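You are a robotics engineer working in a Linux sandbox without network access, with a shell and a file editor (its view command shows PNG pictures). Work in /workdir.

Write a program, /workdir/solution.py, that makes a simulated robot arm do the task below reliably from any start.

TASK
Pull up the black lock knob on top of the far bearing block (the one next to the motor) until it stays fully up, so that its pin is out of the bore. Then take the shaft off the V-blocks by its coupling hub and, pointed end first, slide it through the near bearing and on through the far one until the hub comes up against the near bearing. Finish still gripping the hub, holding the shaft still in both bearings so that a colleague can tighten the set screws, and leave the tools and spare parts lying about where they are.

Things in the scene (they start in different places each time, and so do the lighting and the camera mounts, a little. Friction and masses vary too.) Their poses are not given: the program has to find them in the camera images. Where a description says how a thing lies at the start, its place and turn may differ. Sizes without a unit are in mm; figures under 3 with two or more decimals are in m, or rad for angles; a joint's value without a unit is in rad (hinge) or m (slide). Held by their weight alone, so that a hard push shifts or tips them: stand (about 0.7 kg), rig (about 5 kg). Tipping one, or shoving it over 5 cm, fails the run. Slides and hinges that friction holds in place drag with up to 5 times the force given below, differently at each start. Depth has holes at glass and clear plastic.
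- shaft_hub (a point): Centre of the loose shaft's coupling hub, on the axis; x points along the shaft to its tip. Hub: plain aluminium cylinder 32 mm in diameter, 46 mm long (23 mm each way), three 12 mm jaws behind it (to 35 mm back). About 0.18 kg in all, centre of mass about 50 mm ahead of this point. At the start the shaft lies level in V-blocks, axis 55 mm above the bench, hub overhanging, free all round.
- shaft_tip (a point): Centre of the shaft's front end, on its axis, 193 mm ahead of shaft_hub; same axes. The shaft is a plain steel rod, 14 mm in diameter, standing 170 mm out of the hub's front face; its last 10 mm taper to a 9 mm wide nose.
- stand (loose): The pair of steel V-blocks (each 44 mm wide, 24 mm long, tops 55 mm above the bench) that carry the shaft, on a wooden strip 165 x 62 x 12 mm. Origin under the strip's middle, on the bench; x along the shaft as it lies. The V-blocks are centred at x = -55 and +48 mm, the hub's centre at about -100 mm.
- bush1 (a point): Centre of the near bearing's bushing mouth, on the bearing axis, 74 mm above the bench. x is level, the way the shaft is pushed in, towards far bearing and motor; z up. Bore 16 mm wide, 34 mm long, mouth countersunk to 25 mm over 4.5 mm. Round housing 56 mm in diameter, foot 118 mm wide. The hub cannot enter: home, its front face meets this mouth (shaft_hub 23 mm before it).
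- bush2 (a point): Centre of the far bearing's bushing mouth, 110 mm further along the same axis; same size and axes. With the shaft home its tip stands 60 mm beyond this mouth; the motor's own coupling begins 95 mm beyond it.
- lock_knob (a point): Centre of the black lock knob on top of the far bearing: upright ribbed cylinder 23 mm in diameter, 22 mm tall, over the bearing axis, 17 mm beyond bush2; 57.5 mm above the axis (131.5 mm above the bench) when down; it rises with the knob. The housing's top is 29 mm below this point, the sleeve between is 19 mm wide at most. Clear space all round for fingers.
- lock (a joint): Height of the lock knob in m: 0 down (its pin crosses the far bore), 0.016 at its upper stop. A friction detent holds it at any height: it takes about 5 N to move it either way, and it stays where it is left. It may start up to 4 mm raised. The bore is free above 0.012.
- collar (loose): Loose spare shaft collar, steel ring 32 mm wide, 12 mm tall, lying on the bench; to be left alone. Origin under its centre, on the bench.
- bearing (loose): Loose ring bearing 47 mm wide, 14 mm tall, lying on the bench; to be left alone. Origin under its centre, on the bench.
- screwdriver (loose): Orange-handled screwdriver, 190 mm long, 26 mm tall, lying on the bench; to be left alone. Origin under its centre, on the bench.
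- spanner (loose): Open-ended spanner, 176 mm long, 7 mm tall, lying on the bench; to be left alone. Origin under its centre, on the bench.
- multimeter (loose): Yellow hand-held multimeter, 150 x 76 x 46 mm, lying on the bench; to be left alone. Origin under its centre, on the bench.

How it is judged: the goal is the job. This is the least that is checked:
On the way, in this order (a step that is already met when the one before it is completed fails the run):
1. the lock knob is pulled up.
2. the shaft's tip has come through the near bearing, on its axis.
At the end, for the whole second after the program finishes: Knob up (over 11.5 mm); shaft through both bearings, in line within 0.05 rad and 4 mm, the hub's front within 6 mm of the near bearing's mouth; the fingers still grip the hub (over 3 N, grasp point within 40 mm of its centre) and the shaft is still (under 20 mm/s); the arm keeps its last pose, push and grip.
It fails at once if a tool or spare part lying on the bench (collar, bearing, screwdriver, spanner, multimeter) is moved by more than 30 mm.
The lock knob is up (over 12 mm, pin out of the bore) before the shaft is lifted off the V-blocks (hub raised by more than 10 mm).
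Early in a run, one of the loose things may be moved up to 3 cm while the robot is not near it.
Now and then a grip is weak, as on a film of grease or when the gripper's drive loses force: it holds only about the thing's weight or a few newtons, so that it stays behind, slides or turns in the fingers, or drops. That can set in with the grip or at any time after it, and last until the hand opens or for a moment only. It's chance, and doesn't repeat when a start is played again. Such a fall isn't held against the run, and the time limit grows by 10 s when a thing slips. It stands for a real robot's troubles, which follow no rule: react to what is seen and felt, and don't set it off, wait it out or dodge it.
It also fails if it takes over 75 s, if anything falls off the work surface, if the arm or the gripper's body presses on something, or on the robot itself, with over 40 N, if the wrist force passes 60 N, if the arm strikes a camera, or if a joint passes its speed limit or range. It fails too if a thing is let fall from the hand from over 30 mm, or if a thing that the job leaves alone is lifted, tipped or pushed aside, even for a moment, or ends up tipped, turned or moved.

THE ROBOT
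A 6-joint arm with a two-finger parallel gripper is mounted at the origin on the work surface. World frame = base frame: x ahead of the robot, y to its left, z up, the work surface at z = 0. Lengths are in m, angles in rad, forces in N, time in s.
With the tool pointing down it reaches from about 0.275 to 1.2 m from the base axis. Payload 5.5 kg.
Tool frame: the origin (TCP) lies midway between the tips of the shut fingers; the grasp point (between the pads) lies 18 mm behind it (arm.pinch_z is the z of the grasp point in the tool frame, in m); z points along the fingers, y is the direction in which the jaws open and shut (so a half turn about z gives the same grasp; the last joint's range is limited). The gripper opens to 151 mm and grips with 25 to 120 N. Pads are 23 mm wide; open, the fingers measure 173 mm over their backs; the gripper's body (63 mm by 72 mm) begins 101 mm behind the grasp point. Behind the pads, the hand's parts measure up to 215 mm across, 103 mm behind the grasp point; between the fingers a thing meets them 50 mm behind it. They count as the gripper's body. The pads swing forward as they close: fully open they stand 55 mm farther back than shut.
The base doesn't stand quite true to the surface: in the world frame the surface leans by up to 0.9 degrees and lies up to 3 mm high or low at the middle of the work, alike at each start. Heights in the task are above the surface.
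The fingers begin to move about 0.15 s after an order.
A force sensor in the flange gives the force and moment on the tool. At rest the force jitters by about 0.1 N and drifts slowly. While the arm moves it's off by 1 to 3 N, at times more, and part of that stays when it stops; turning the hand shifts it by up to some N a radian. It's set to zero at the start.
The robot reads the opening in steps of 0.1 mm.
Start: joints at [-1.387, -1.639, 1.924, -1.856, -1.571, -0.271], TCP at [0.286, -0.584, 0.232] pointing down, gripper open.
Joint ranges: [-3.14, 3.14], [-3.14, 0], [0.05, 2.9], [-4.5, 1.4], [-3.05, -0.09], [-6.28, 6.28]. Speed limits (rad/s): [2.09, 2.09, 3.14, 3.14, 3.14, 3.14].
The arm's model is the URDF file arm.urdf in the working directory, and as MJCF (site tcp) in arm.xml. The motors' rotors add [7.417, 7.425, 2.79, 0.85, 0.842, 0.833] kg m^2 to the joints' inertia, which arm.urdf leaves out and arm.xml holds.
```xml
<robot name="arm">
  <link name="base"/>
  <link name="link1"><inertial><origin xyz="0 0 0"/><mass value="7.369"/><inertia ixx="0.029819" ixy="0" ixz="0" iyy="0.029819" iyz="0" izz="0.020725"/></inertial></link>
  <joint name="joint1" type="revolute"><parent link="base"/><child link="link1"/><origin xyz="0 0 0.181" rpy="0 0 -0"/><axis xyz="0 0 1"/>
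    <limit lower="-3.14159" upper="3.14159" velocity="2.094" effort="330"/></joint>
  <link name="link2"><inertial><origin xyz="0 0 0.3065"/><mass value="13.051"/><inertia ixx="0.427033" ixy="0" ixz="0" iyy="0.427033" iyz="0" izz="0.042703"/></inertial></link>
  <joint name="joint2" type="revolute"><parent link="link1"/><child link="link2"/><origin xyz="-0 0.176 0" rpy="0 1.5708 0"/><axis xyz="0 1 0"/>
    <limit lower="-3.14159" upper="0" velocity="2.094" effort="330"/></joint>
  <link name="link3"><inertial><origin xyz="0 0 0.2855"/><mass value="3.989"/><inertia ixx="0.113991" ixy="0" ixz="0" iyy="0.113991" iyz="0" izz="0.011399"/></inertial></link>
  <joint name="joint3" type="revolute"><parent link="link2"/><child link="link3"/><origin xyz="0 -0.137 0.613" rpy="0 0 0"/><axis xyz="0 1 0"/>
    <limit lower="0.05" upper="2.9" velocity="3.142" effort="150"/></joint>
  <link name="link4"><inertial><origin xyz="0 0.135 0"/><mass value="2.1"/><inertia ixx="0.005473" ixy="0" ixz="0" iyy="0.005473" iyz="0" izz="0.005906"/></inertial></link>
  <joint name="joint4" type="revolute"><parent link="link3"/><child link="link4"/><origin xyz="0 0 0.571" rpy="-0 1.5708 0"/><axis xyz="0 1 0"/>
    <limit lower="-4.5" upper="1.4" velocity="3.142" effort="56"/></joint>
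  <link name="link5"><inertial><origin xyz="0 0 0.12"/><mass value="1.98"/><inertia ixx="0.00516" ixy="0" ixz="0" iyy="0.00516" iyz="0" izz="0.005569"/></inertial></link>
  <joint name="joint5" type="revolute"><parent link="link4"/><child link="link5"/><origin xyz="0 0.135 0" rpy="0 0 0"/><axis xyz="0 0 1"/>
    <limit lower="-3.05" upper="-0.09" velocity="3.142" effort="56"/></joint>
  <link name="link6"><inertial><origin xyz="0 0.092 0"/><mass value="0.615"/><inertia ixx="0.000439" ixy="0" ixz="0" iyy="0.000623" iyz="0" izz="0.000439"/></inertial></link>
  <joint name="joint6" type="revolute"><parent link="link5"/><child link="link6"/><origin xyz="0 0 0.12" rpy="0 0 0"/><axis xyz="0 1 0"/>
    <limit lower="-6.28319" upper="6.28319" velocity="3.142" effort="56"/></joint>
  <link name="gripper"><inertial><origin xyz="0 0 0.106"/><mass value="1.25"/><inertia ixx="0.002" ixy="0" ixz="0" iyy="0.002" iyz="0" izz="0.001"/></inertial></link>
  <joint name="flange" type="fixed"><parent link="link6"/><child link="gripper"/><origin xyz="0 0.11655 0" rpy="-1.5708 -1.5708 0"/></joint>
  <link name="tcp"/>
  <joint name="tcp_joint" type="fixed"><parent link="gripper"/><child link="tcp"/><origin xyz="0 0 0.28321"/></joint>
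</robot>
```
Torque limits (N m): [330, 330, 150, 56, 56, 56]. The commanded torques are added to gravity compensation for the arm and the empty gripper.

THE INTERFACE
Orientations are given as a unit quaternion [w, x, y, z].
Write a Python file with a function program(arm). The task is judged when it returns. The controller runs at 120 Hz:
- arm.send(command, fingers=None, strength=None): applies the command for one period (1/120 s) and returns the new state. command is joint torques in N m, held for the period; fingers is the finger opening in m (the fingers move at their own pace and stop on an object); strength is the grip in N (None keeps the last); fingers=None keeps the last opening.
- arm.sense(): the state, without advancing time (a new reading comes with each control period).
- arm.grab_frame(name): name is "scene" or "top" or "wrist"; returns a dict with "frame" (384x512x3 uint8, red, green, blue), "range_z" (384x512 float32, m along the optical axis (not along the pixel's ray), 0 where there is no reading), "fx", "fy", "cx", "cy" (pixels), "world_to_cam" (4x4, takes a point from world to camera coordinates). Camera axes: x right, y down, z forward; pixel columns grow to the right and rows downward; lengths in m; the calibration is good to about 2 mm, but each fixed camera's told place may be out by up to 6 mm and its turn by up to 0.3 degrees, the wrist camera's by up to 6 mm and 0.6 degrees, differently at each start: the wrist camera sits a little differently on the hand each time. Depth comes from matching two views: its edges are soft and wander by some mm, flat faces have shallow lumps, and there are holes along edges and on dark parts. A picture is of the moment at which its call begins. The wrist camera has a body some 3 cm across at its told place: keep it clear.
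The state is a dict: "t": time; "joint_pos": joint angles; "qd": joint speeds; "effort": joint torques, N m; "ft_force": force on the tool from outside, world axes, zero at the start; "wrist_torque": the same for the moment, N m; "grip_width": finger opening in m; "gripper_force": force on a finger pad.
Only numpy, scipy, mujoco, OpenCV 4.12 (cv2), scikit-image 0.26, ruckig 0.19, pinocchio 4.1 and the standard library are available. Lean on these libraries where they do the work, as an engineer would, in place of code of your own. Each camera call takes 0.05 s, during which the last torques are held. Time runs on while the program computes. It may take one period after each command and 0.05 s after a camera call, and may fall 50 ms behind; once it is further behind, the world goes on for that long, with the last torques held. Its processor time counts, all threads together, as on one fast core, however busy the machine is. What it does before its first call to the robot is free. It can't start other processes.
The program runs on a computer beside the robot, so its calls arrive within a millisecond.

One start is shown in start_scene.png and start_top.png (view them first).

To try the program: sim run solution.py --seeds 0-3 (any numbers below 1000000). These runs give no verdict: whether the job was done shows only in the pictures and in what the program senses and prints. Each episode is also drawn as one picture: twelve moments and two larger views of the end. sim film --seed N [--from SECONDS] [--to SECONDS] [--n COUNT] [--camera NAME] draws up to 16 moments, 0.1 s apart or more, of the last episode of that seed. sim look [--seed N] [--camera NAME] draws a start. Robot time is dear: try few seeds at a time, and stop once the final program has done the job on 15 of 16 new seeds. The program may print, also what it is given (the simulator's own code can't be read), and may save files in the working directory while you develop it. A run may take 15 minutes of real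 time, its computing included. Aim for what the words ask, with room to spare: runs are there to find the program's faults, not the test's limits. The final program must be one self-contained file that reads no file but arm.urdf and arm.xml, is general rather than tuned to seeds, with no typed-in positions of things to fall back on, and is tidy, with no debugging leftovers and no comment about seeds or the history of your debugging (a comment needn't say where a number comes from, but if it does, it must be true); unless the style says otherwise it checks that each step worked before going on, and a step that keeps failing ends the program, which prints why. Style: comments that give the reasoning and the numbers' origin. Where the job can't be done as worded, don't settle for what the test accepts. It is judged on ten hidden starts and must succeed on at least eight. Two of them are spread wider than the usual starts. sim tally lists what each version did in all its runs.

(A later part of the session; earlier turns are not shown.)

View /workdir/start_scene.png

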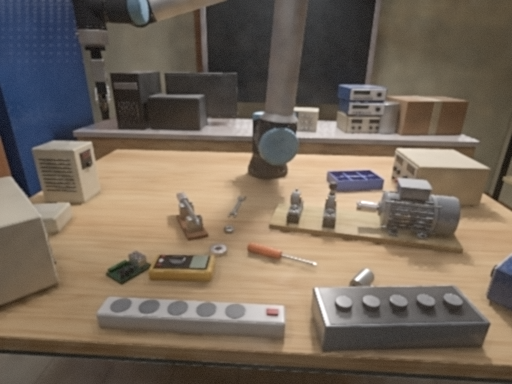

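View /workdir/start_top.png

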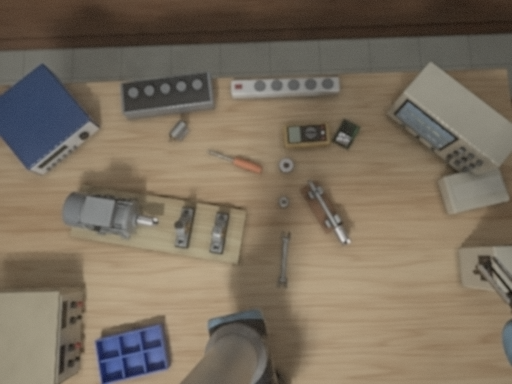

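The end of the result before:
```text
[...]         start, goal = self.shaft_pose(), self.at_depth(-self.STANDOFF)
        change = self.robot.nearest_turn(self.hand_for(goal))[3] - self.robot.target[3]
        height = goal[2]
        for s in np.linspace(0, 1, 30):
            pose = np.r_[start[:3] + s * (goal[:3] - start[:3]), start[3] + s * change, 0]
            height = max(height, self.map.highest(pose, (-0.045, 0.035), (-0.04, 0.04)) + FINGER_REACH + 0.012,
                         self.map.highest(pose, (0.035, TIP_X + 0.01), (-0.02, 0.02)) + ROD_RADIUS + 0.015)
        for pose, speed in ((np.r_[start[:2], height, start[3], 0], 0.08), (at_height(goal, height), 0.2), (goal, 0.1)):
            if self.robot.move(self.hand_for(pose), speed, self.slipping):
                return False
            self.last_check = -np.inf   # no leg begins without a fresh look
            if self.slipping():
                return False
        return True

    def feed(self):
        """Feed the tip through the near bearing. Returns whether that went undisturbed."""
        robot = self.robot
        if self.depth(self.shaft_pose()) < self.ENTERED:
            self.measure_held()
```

```bash
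cd /workdir/dev; python show.py 24184_551 22 42 >/dev/null; cp ../m.png ../m2.png; python show.py 24205 25.5 45; cp ../m.png ../m3.png;  python - <<'E'
from util import *
d=load('24205');F=[x for x in d['F'] if x[0]>26.2];print([round(x[0],1) for x in F])
F=F[:16];I=[x[2]['frame'][...,::-1].copy() for x in F]
for i,x in zip(I,F): cv2.putText(i,str(x[0]),(5,20),0,.7,(0,255,255),2)
I+=[I[0]*0]*(16-len(I))
cv2.imwrite('../m.png',np.vstack([np.hstack(I[k:k+4]) for k in (0,4,8,12)]))
E
```

View /workdir/m.png

View /workdir/m3.png

View /workdir/m2.png

```text
25.58 [ 0.9  0.  -0.8  2.3 -0.6]
25.77 [ 0.9  0.  -0.9  0.4 -2.1]
25.97 [ 1.   0.2 -0.9 -1.3 -1.5]
26.16 [ 0.8  0.1 -0.9  0.6 -1.6]
26.35 None
26.48 [  -7.9    0.9  -52.4   -1.2 -278.1]
28.31 None
35.10 [ 0.1 -0.  -0.6  4.6 -3.6]
35.29 [-0.1  0.1 -0.6  1.7  2.4]
35.48 [-0.  -0.  -0.6  2.  36.6]
35.95 [ 0.1  0.  -0.7  2.5 61.7]
42.98 [ 0.1  0.  -0.7 -1.1 -3.5]
43.17 [-0.   0.1 -0.7 -0.8  2.1]
43.36 [ 0.1  0.1 -0.7 -3.3 37.4]
43.83 [ 0.1 -0.  -0.7 -1.2 63. ]
[26.3, 26.4, 28.3, 30.5, 31.4, 35.0, 35.2, 35.4, 35.9, 39.3, 42.9, 43.1, 43.3, 43.8, 47.1, 50.8, 51.2, 53.8, 57.4, 57.6, 57.8, 58.3]
```

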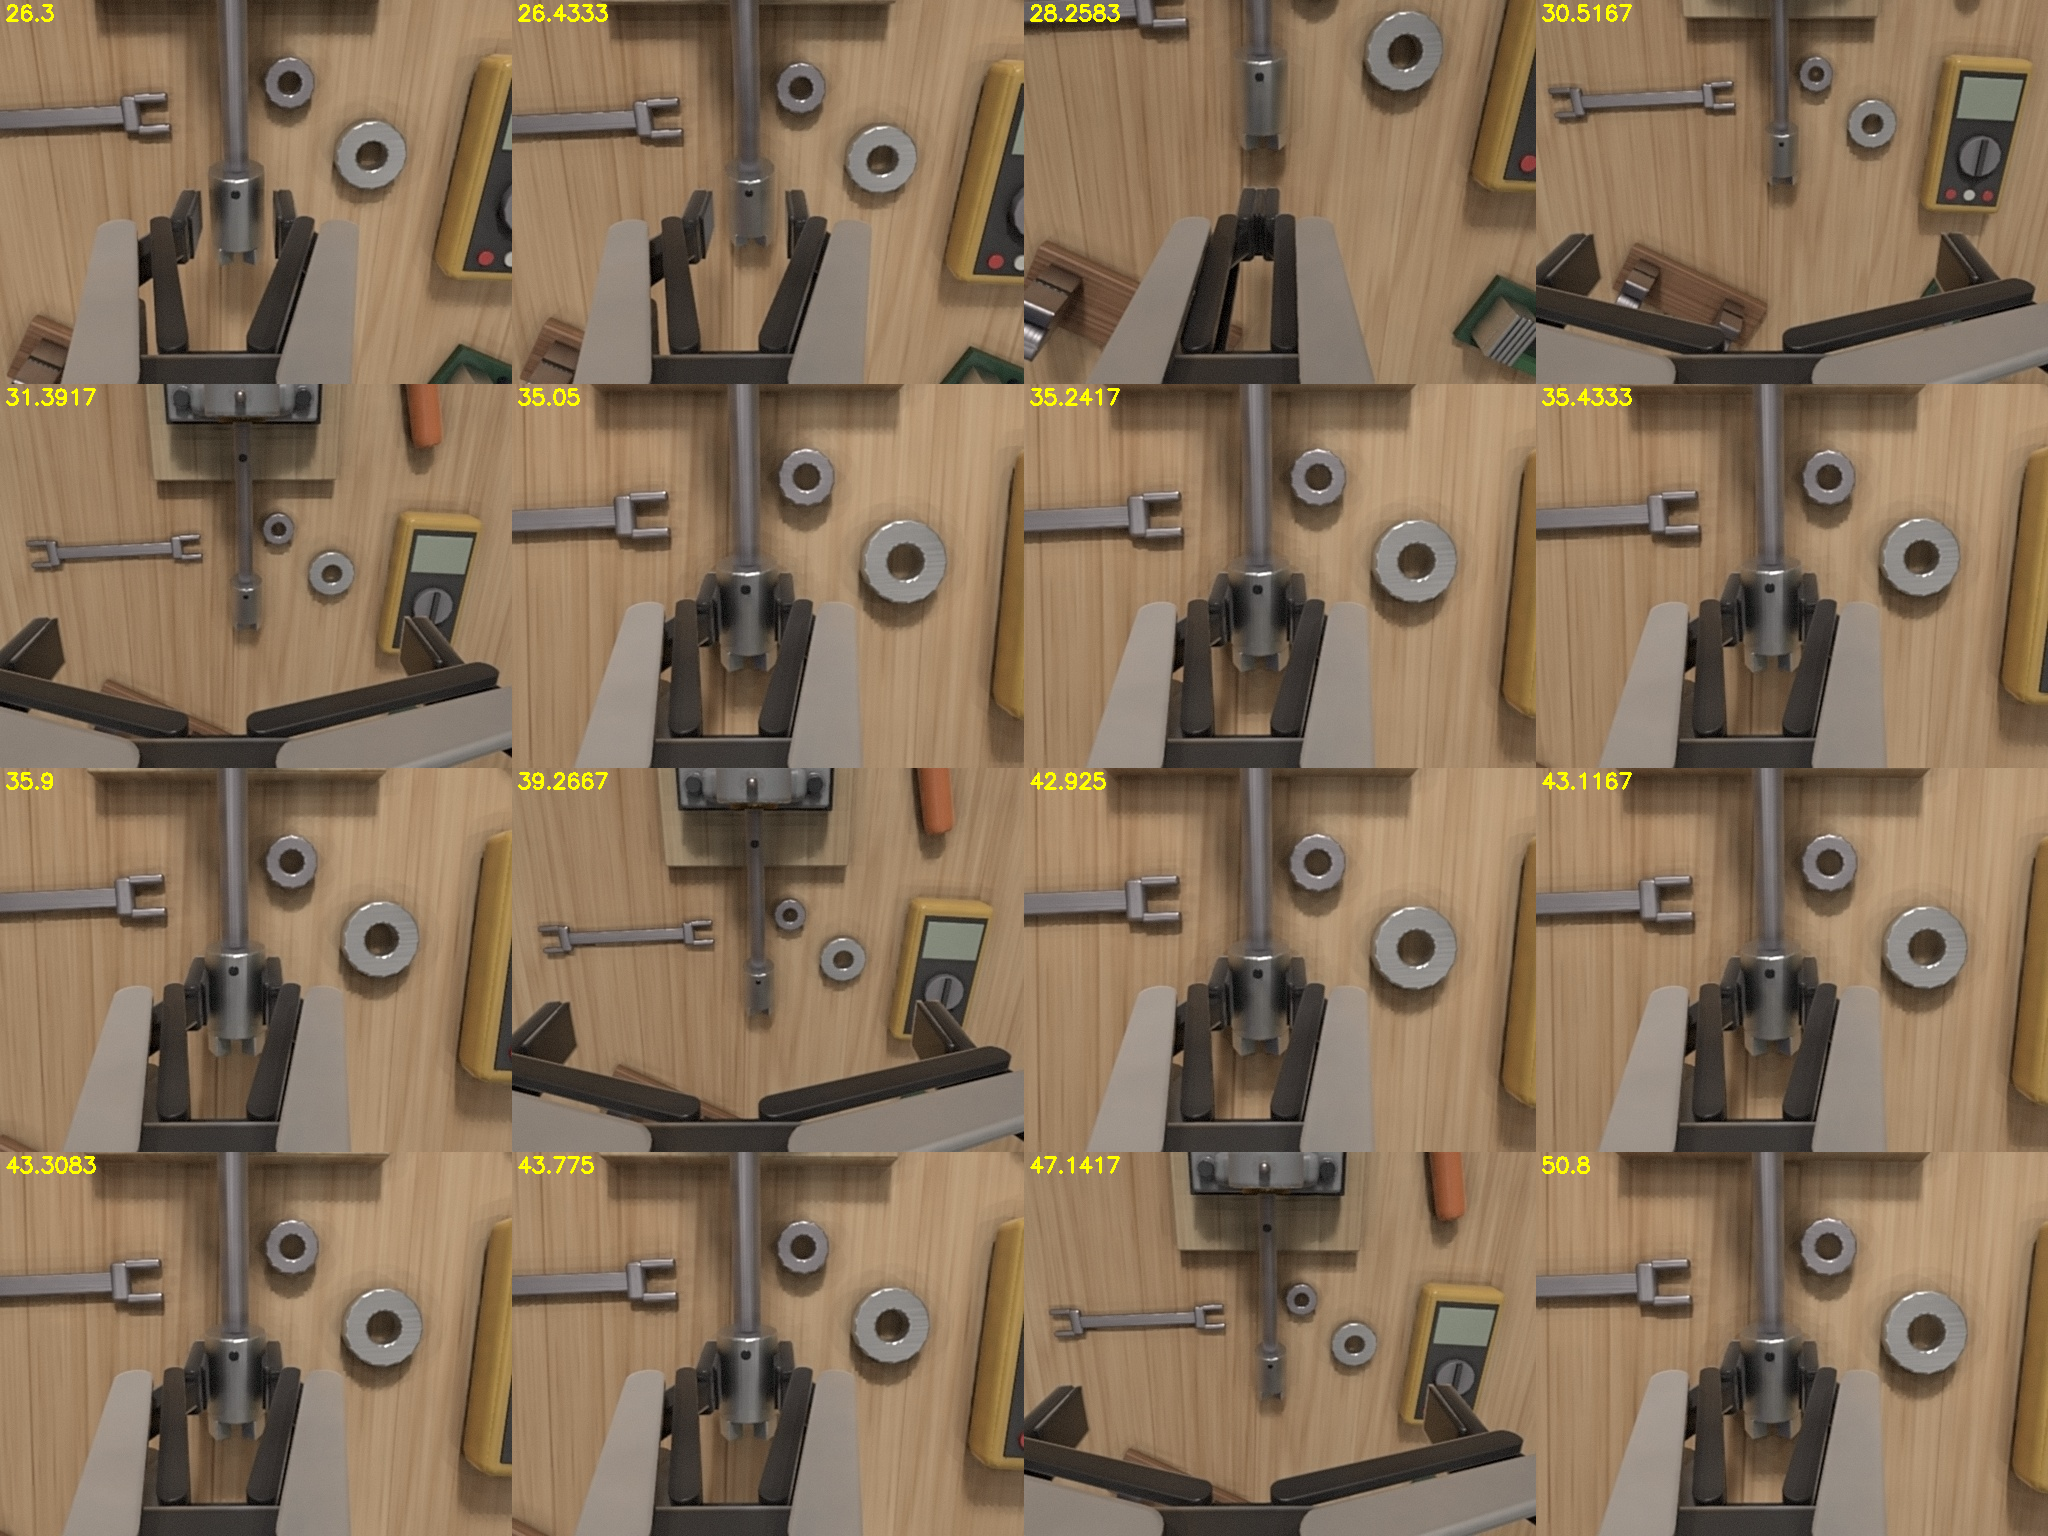

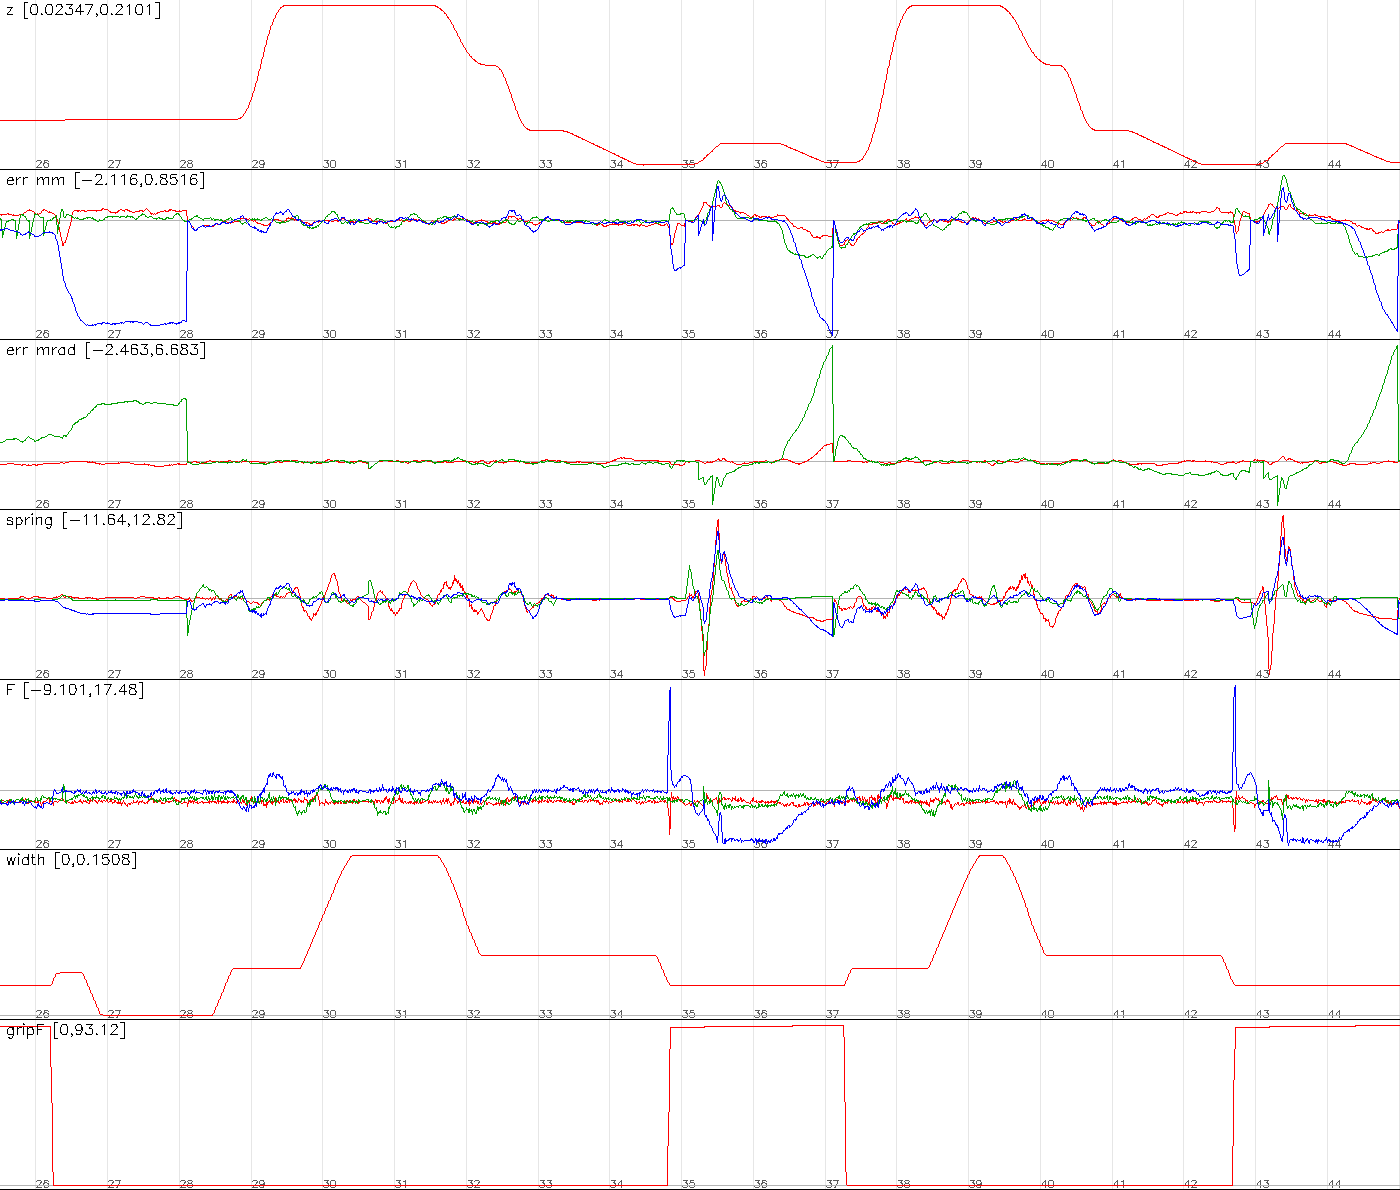

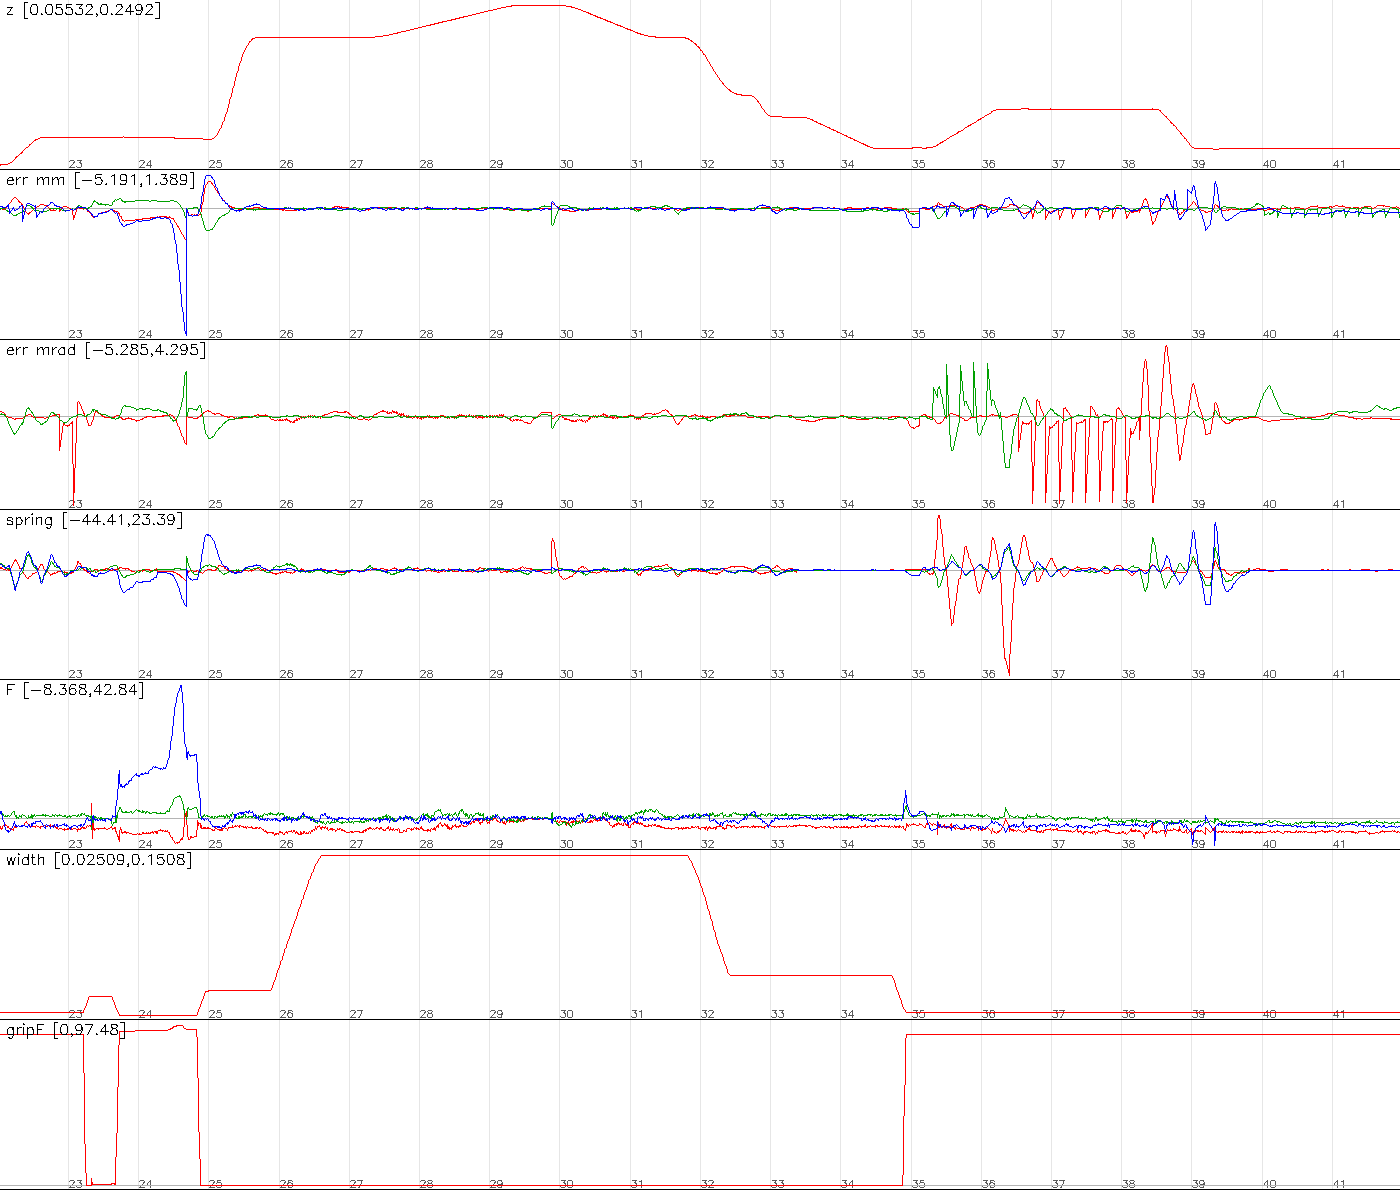

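```bash
cd /workdir; PYTHONPATH=dev python - <<'E'
from ed import *
rep("    HUB_GRIP = 90                       # N\n",'''    HUB_GRIP = 60                       # N
    # The fingers are sent only as far as that grip flexes them. If they could shut, they
    # would wedge a slipping hub down against whatever is under it.
    HUB_SQUEEZE = 2 * HUB_RADIUS - Robot.FINGER_FLEX * HUB_GRIP - 0.0006
''')
rep("robot.set_fingers(0.0, self.HUB_GRIP)\n        robot.hold(0.1)","robot.set_fingers(self.HUB_SQUEEZE, self.HUB_GRIP)\n        robot.hold(0.2)")
rep('''        robot.set_fingers(robot.fingers)        # let them shut, if the shaft has left them
        if robot.fingers == 0 and robot.held_width > 1.5 * ROD_RADIUS:''','''        robot.hold(0.3)                 # a shaft that is on its way out has gone by then
        if robot.fingers == self.HUB_SQUEEZE and robot.held_width > self.HUB_SQUEEZE + 0.001:''')
rep('''        return self.robot.spring[2] < -10
''','''        """The springs feel a new contact; the sensor also one that was already there."""
        return self.robot.spring[2] < -10 or self.robot.force[2] > 15
''')
rep('''        robot.follow(lambda s: hand_at(about_tip(s * swing)), TIP_X * abs(swing), 0.12)
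''','')
rep('''        robot.follow(lambda s: hand_at(about_tip(swing, tip[2] + s * (rest - tip[2]), start[4] + s * (level - start[4]))),
                     start[2] - HUB_RADIUS, self.FEEL_SPEED, self.landed)
''','''
        def lowering(s):
            return hand_at(about_tip(swing, tip[2] + s * (rest - tip[2]), start[4] + s * (level - start[4])))

        if not robot.follow(lambda s: hand_at(about_tip(s * swing)), TIP_X * abs(swing), 0.12, self.landed):
            robot.follow(lowering, start[2] - HUB_RADIUS, self.FEEL_SPEED, self.landed)
''')
rep('''    def carry(self):''','''    def free_tip(self):
        """A shaft that fell at the bearing may have its tip lodged in the mouth, where
        lifting would only lever it. Level it about the tip and draw it out."""
        robot = self.robot
        tip = shifted(self.shaft_pose(), x=TIP_X)
        x, y, z = local(rig_pose(self.rig), tip[:3])
        if -0.01 < x < BORE_LENGTH and np.hypot(y, z) < 0.015:
            robot.soften(self.PUSH_SPRINGS)
            robot.move(self.hand_for(shifted(np.r_[tip[:4], 0], x=-TIP_X)), 0.06)
            robot.move(self.hand_for(self.at_depth(-self.STANDOFF)), 0.06)
            robot.stiffen()
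            robot.hold(0.1)
            self.measure_held()

    def carry(self):''')
rep('''        for second_chance in (True, False):
''','''        self.free_tip()
        for second_chance in (True, False):
''')
rep("max(0.044, robot.state[\"grip_width\"])","max(0.044, robot.fingers)")
rep('''        # Turns count as length too: at full speed 1.35 rad/s of yaw, 0.75 rad/s of pitch
        # (0.4 in slow moves). With 1.1 rad/s about the base, joint 6 stays below 3.14 rad/s.
''','')
rep('''        length = max(np.linalg.norm(change[:3])''','''        # Turns count as length too: at full speed 1.35 rad/s of yaw, 0.75 rad/s of pitch
        # (0.4 in slow moves). With 1.1 rad/s about the base, joint 6 stays below 3.14 rad/s.
        length = max(np.linalg.norm(change[:3])''')
rep("Joint 6 is joint 1\n        minus the yaw","Joint 6 is about joint 1\n        minus the yaw")
rep("2. Three wrist views","2. Four wrist views")
rep("5. It is pushed home with a compliant arm, and the result is checked.\n","5. It is pushed home with a compliant arm, and the result is checked.\nA shaft that slips is put down, or found where it fell, and gripped again.\n")
rep("# 3 mm above its centre: the pads","# Gripped 3 mm above its centre: the pads")
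rep('''        """Straight up and clear of everything, opening wide only above the knob's height."""''','''        """Straight up and clear of everything, and only then open wide."""''')
rep("            self.rig = fit_rig(self.robot.wrist_cloud()[0], self.rig)\n","            self.rig = fit_rig(self.robot.wrist_cloud()[0], self.rig)\n")
rep('''    # ------------------------------------------------------------ looking
''','''    # ------------------------------------------------------------ looking
''')
# the put-down reads better as its own step
rep('''        robot.soften(self.GRIP_SPRINGS)
        if self.over_pickup():
            robot.move(self.pickup, self.FEEL_SPEED, self.landed)
            robot.stiffen()
            return
        hand, start''','''        robot.soften(self.GRIP_SPRINGS)
        if self.over_pickup():
            robot.move(self.pickup, self.FEEL_SPEED, self.landed)
        else:
            self.lay_about_tip()
        robot.stiffen()

    def lay_about_tip(self):
        """The hand turns with the shaft, so this works whether the grip is weak or firm."""
        robot = self.robot
        hand, start''')
rep('''on which a slipped shaft rests. The
        hand turns with the shaft, so this works whether the grip is weak or firm."""''','''on which a slipped shaft rests."""''')
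rep('''self.FEEL_SPEED, self.landed)
        robot.stiffen()

    # ---''','''self.FEEL_SPEED, self.landed)

    # ---''')
save()
E
sed -i "s/f==0.0 and s.L\[-1\]\[0\]\['gripper_force'\]>60/f==Job.HUB_SQUEEZE and s.L[-1][0]['gripper_force']>45/; s/f!=0.0/f!=Job.HUB_SQUEEZE/; s/robot.fingers==0)/robot.fingers==Job.HUB_SQUEEZE)/" dev/inject.py; rm data/r_*
cat > dev/plan.json <<'E'
{"[577,13]":{"depth":0.02,"width":0.04,"for":0.4},
 "[572,78]":{"depth":0.036,"width":0.04,"for":0.4},
 "[646,60]":{"after":2.9,"width":0.0319,"mask":1},
 "[551,25]":{"after":1.4,"width":0.04,"for":0.4}}
E
python dev/mk.py dev/inject.py; sim run dev/run.py --seeds 1,2,3,7; sed -n '/def at_depth/,$p' solution.py
```

```text
seed 1: ran (47.53 s, 0.48 s of it while the program computed)
  peaks (forces smoothed over 0.04 s; joint_speed as a share of its limit): {'wrist_N': 22.31, 'joint_speed': 0.51}
  printed:
     13.5 s: the knob is 15.9 mm up
    inject {'after': 2.9, 'width': 0.0319, 'mask': 1}
     21.4 slack on
     22.2 s: the shaft is not to be seen in the hand; letting go to grip again
     31.2 s: the fingers met something on the way down; letting go to grip again
     35.7 s: the fingers met something on the way down; letting go to grip again
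     40.1 s: the fingers met something on the way down; letting go to grip again
     44.6 s: the fingers met something on the way down; letting go to grip again
     45.8 s: stopped: the shaft was not home after 5 grips
    data/r_24331_646_60.pkl mount [ 3.1  -2.28 -0.44  3.02  1.38  4.28] plane [  8.13 -10.03  -6.4 ] rig [ 645.59   59.57 1752.09   15.91] held [  0.59  -0.   -10.98  -0.    -0.  ]
seed 2: ran (62.08 s, 0.54 s of it while the program computed)
  peaks (forces smoothed over 0.04 s; joint_speed as a share of its limit): {'wrist_N': 18.61, 'joint_speed': 0.46}
  printed:
     13.3 s: the knob is 15.7 mm up
    inject {'depth': 0.036, 'width': 0.04, 'for': 0.4}
     19.4 s: the shaft slips in the hand, or does not enter the bore; letting go to grip again
     33.9 slack on
     34.5 s: the shaft is not to be seen in the hand; letting go to grip again
     40.6 s: the fingers have no firm hold of the hub; letting go to grip again
     51.8 s: the hub was not felt to reach the bearing; letting go to grip again
     60.3 s: done: the shaft is through both bearings, with at most 0.4 mm seen at the hub
    data/r_24390_571_78.pkl mount [-1.34 -3.85 -3.01  0.3  -3.91 -3.12] plane [ 8.08 -9.87 -5.15] rig [ 571.44   78.44 1402.26   15.74] held [ 1.37  0.21 -0.7  -2.73 -6.71]
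seed 3: ran (54.7 s, 0.54 s of it while the program computed)
  peaks (forces smoothed over 0.04 s; joint_speed as a share of its limit): {'wrist_N': 19.02, 'joint_speed': 0.51}
  printed:
     13.2 s: the knob is 16.3 mm up
    inject {'depth': 0.02, 'width': 0.04, 'for': 0.4}
     26.0 slack on
     28.3 s: the shaft is not to be seen in the hand; letting go to grip again
     35.2 s: the fingers have no firm hold of the hub; letting go to grip again
     52.9 s: done: the shaft is through both bearings, with at most 0.2 mm seen at the hub
    data/r_24348_577_13.pkl mount [-1.59  0.    1.49  3.39  4.05  3.52] plane [  8.07 -10.02  -6.51] rig [ 577.34   13.15 1604.17   16.34] held [-1.1   0.08 -0.31  1.1   3.5 ]
seed 7: ran (43.29 s, 0.47 s of it while the program computed)
  peaks (forces smoothed over 0.04 s; joint_speed as a share of its limit): {'wrist_N': 18.0, 'joint_speed': 0.56}
  printed:
      7.1 s: the views of the rig do not agree; taking the oldest again
     16.5 s: the knob is 16.0 mm up
    inject {'after': 1.4, 'width': 0.04, 'for': 0.4}
     23.2 slack on
     23.7 s: the shaft is badly held; letting go to grip again
     41.6 s: done: the shaft is through both bearings, with at most 0.2 mm seen at the hub
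    data/r_24333_551_25.pkl mount [ 1.75  0.08  1.11  6.62 -4.    6.92] plane [ 8.03 -9.83 -6.72] rig [ 551.31   24.8  1460.4    15.95] held [-2.03 -0.03 -0.6   0.57  8.65]
seed 1 drawn, picture: /workdir/pics/film_35_1.png
seed 2 drawn, picture: /workdir/pics/film_35_2.png
seed 3 drawn, picture: /workdir/pics/film_35_3.png
seed 7 drawn, picture: /workdir/pics/film_35_7.png
4 run
    def at_depth(self, depth):
        """The shaft's pose on the bearing axis with its tip this far past the near mouth."""
        return shifted(rig_pose(self.rig), x=depth - TIP_X)

    def free_tip(self):
        """A shaft that fell at the bearing may have its tip lodged in the mouth, where
        lifting would only lever it. Level it about the tip and draw it out."""
        robot = self.robot
        tip = shifted(self.shaft_pose(), x=TIP_X)
        x, y, z = local(rig_pose(self.rig), tip[:3])
        if -0.01 < x < BORE_LENGTH and np.hypot(y, z) < 0.015:
            robot.soften(self.PUSH_SPRINGS)
            robot.move(self.hand_for(shifted(np.r_[tip[:4], 0], x=-TIP_X)), 0.06)
            robot.move(self.hand_for(self.at_depth(-self.STANDOFF)), 0.06)
            robot.stiffen()
            robot.hold(0.1)
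            self.measure_held()

    def carry(self):
        """Take the shaft to the standoff, no higher than needed, so that a slip is a short
        fall. Returns whether it got there without slipping."""
        start, goal = self.shaft_pose(), self.at_depth(-self.STANDOFF)
        change = self.robot.nearest_turn(self.hand_for(goal))[3] - self.robot.target[3]
        height = goal[2]
        for s in np.linspace(0, 1, 30):
            pose = np.r_[start[:3] + s * (goal[:3] - start[:3]), start[3] + s * change, 0]
            height = max(height, self.map.highest(pose, (-0.045, 0.035), (-0.04, 0.04)) + FINGER_REACH + 0.012,
                         self.map.highest(pose, (0.035, TIP_X + 0.01), (-0.02, 0.02)) + ROD_RADIUS + 0.015)
        for pose, speed in ((np.r_[start[:2], height, start[3], 0], 0.08), (at_height(goal, height), 0.2), (goal, 0.1)):
            if self.robot.move(self.hand_for(pose), speed, self.slipping):
                return False
            self.last_check = -np.inf   # no leg begins without a fresh look
            if self.slipping():
                return False
        return True

    def feed(self):
        """Feed the tip through the near bearing. Returns whether that went undisturbed."""
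        robot = self.robot
        if self.depth(self.shaft_pose()) < self.ENTERED:
            self.measure_held()
            robot.move(self.hand_for(self.at_depth(-self.STANDOFF)), 0.05)
        standoff = self.hand_for(self.at_depth(-self.STANDOFF))
        robot.soften(self.PUSH_SPRINGS)

        def trouble():
            # Part way in, the shaft can be neither put down nor let go, but it slides so
            # easily that even a poor grip will do, as long as the hub stays in the pads.
            entered = self.depth(self.shaft_pose()) > self.ENTERED
            return self.blocked() or (self.has_moved(0.009, 0.1) if entered else self.slipping())

        if not robot.move(self.hand_for(self.at_depth(self.FED + 0.006)), 0.04, trouble):
            return True
        blocked = self.blocked()
        held = self.see_held()
        self.held = self.held if held is None else held
        if blocked or self.depth(self.shaft_pose()) < self.ENTERED:
            robot.move(standoff, 0.05)
        robot.stiffen()
        return False

    def bring_to_bore(self):
        """Carry the shaft over and feed it in. One that shifts on the way is carried on
        as it then sits, the hand leaning to suit; if it shifts again the grip is no good."""
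        self.free_tip()
        for second_chance in (True, False):
            entered = self.depth(self.shaft_pose()) > self.ENTERED
            if (entered or self.carry()) and self.feed():
                return
            if not second_chance or self.over_pickup():
                raise Setback("the shaft slips in the hand, or does not enter the bore")
            self.robot.hold(0.15)
            self.measure_held()
            self.note(f"stopped on the way; going on with the shaft at {self.held[4]:.2f} rad in the hand")

    def blocked(self, force=10):
        """A free shaft slides with under 2 N. Stopping at 10 N leaves the 5 kg rig in place."""
        return self.robot.spring @ matrix(self.held)[:3, 0] > force

    def push_home(self):
        robot = self.robot
        if robot.stiffness is None:
            robot.soften(self.PUSH_SPRINGS)

        def trouble():
            return self.blocked() or not self.grip_feels_right()

        # After a new grip inside the bore, line up first.
        depth = min(self.depth(self.shaft_pose()), HOME_DEPTH - 0.005)
        for stop_at in (depth, HOME_DEPTH - 0.005):
            if robot.move(self.hand_for(self.at_depth(stop_at)), 0.05, trouble):
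                raise Setback("the shaft stuck or slipped in the bearings")
        # Creep on until the hub is felt to touch, then keep a light push of about 3 N.
        if not robot.move(self.hand_for(self.at_depth(HOME_DEPTH + 0.008)), 0.01, lambda: self.blocked(6)):
            raise Setback("the hub was not felt to reach the bearing")
        robot.move(self.hand_for(self.at_depth(self.depth(self.shaft_pose()) + 3 / self.PUSH_SPRINGS[0])), 0.02)
        robot.hold(0.3)

    def check_result(self):
        """The shaft must lie on the axis, and the hub be seen right up to the mouth."""
        robot = self.robot
        self.measure_held()
        robot.hold(0.05)
        x, y, z = local(rig_pose(self.rig), robot.wrist_cloud()[0]).T
        on_hub = (np.abs(np.hypot(y, z) - HUB_RADIUS) < 0.0025) & (z > 0.011) & (x > -0.02) & (x < 0)
        gap = np.diff(np.sort(np.r_[-0.02, x[on_hub], 0])).max()
        robot.hold(0.15)
        if gap > 0.003 or self.depth(self.shaft_pose()) < HOME_DEPTH - 0.004:
            raise Setback("the hub is not against the bearing")
        if not self.grip_feels_right():
            raise Setback("the grip has gone weak")
        self.note(f"done: the shaft is through both bearings, with at most {1000 * gap:.1f} mm seen at the hub")


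def program(arm):
    job = Job(arm)
    try:
        job.run()
    except Failure as failure:
        job.note(f"stopped: {failure}")
        job.robot.hold(0.2)
```

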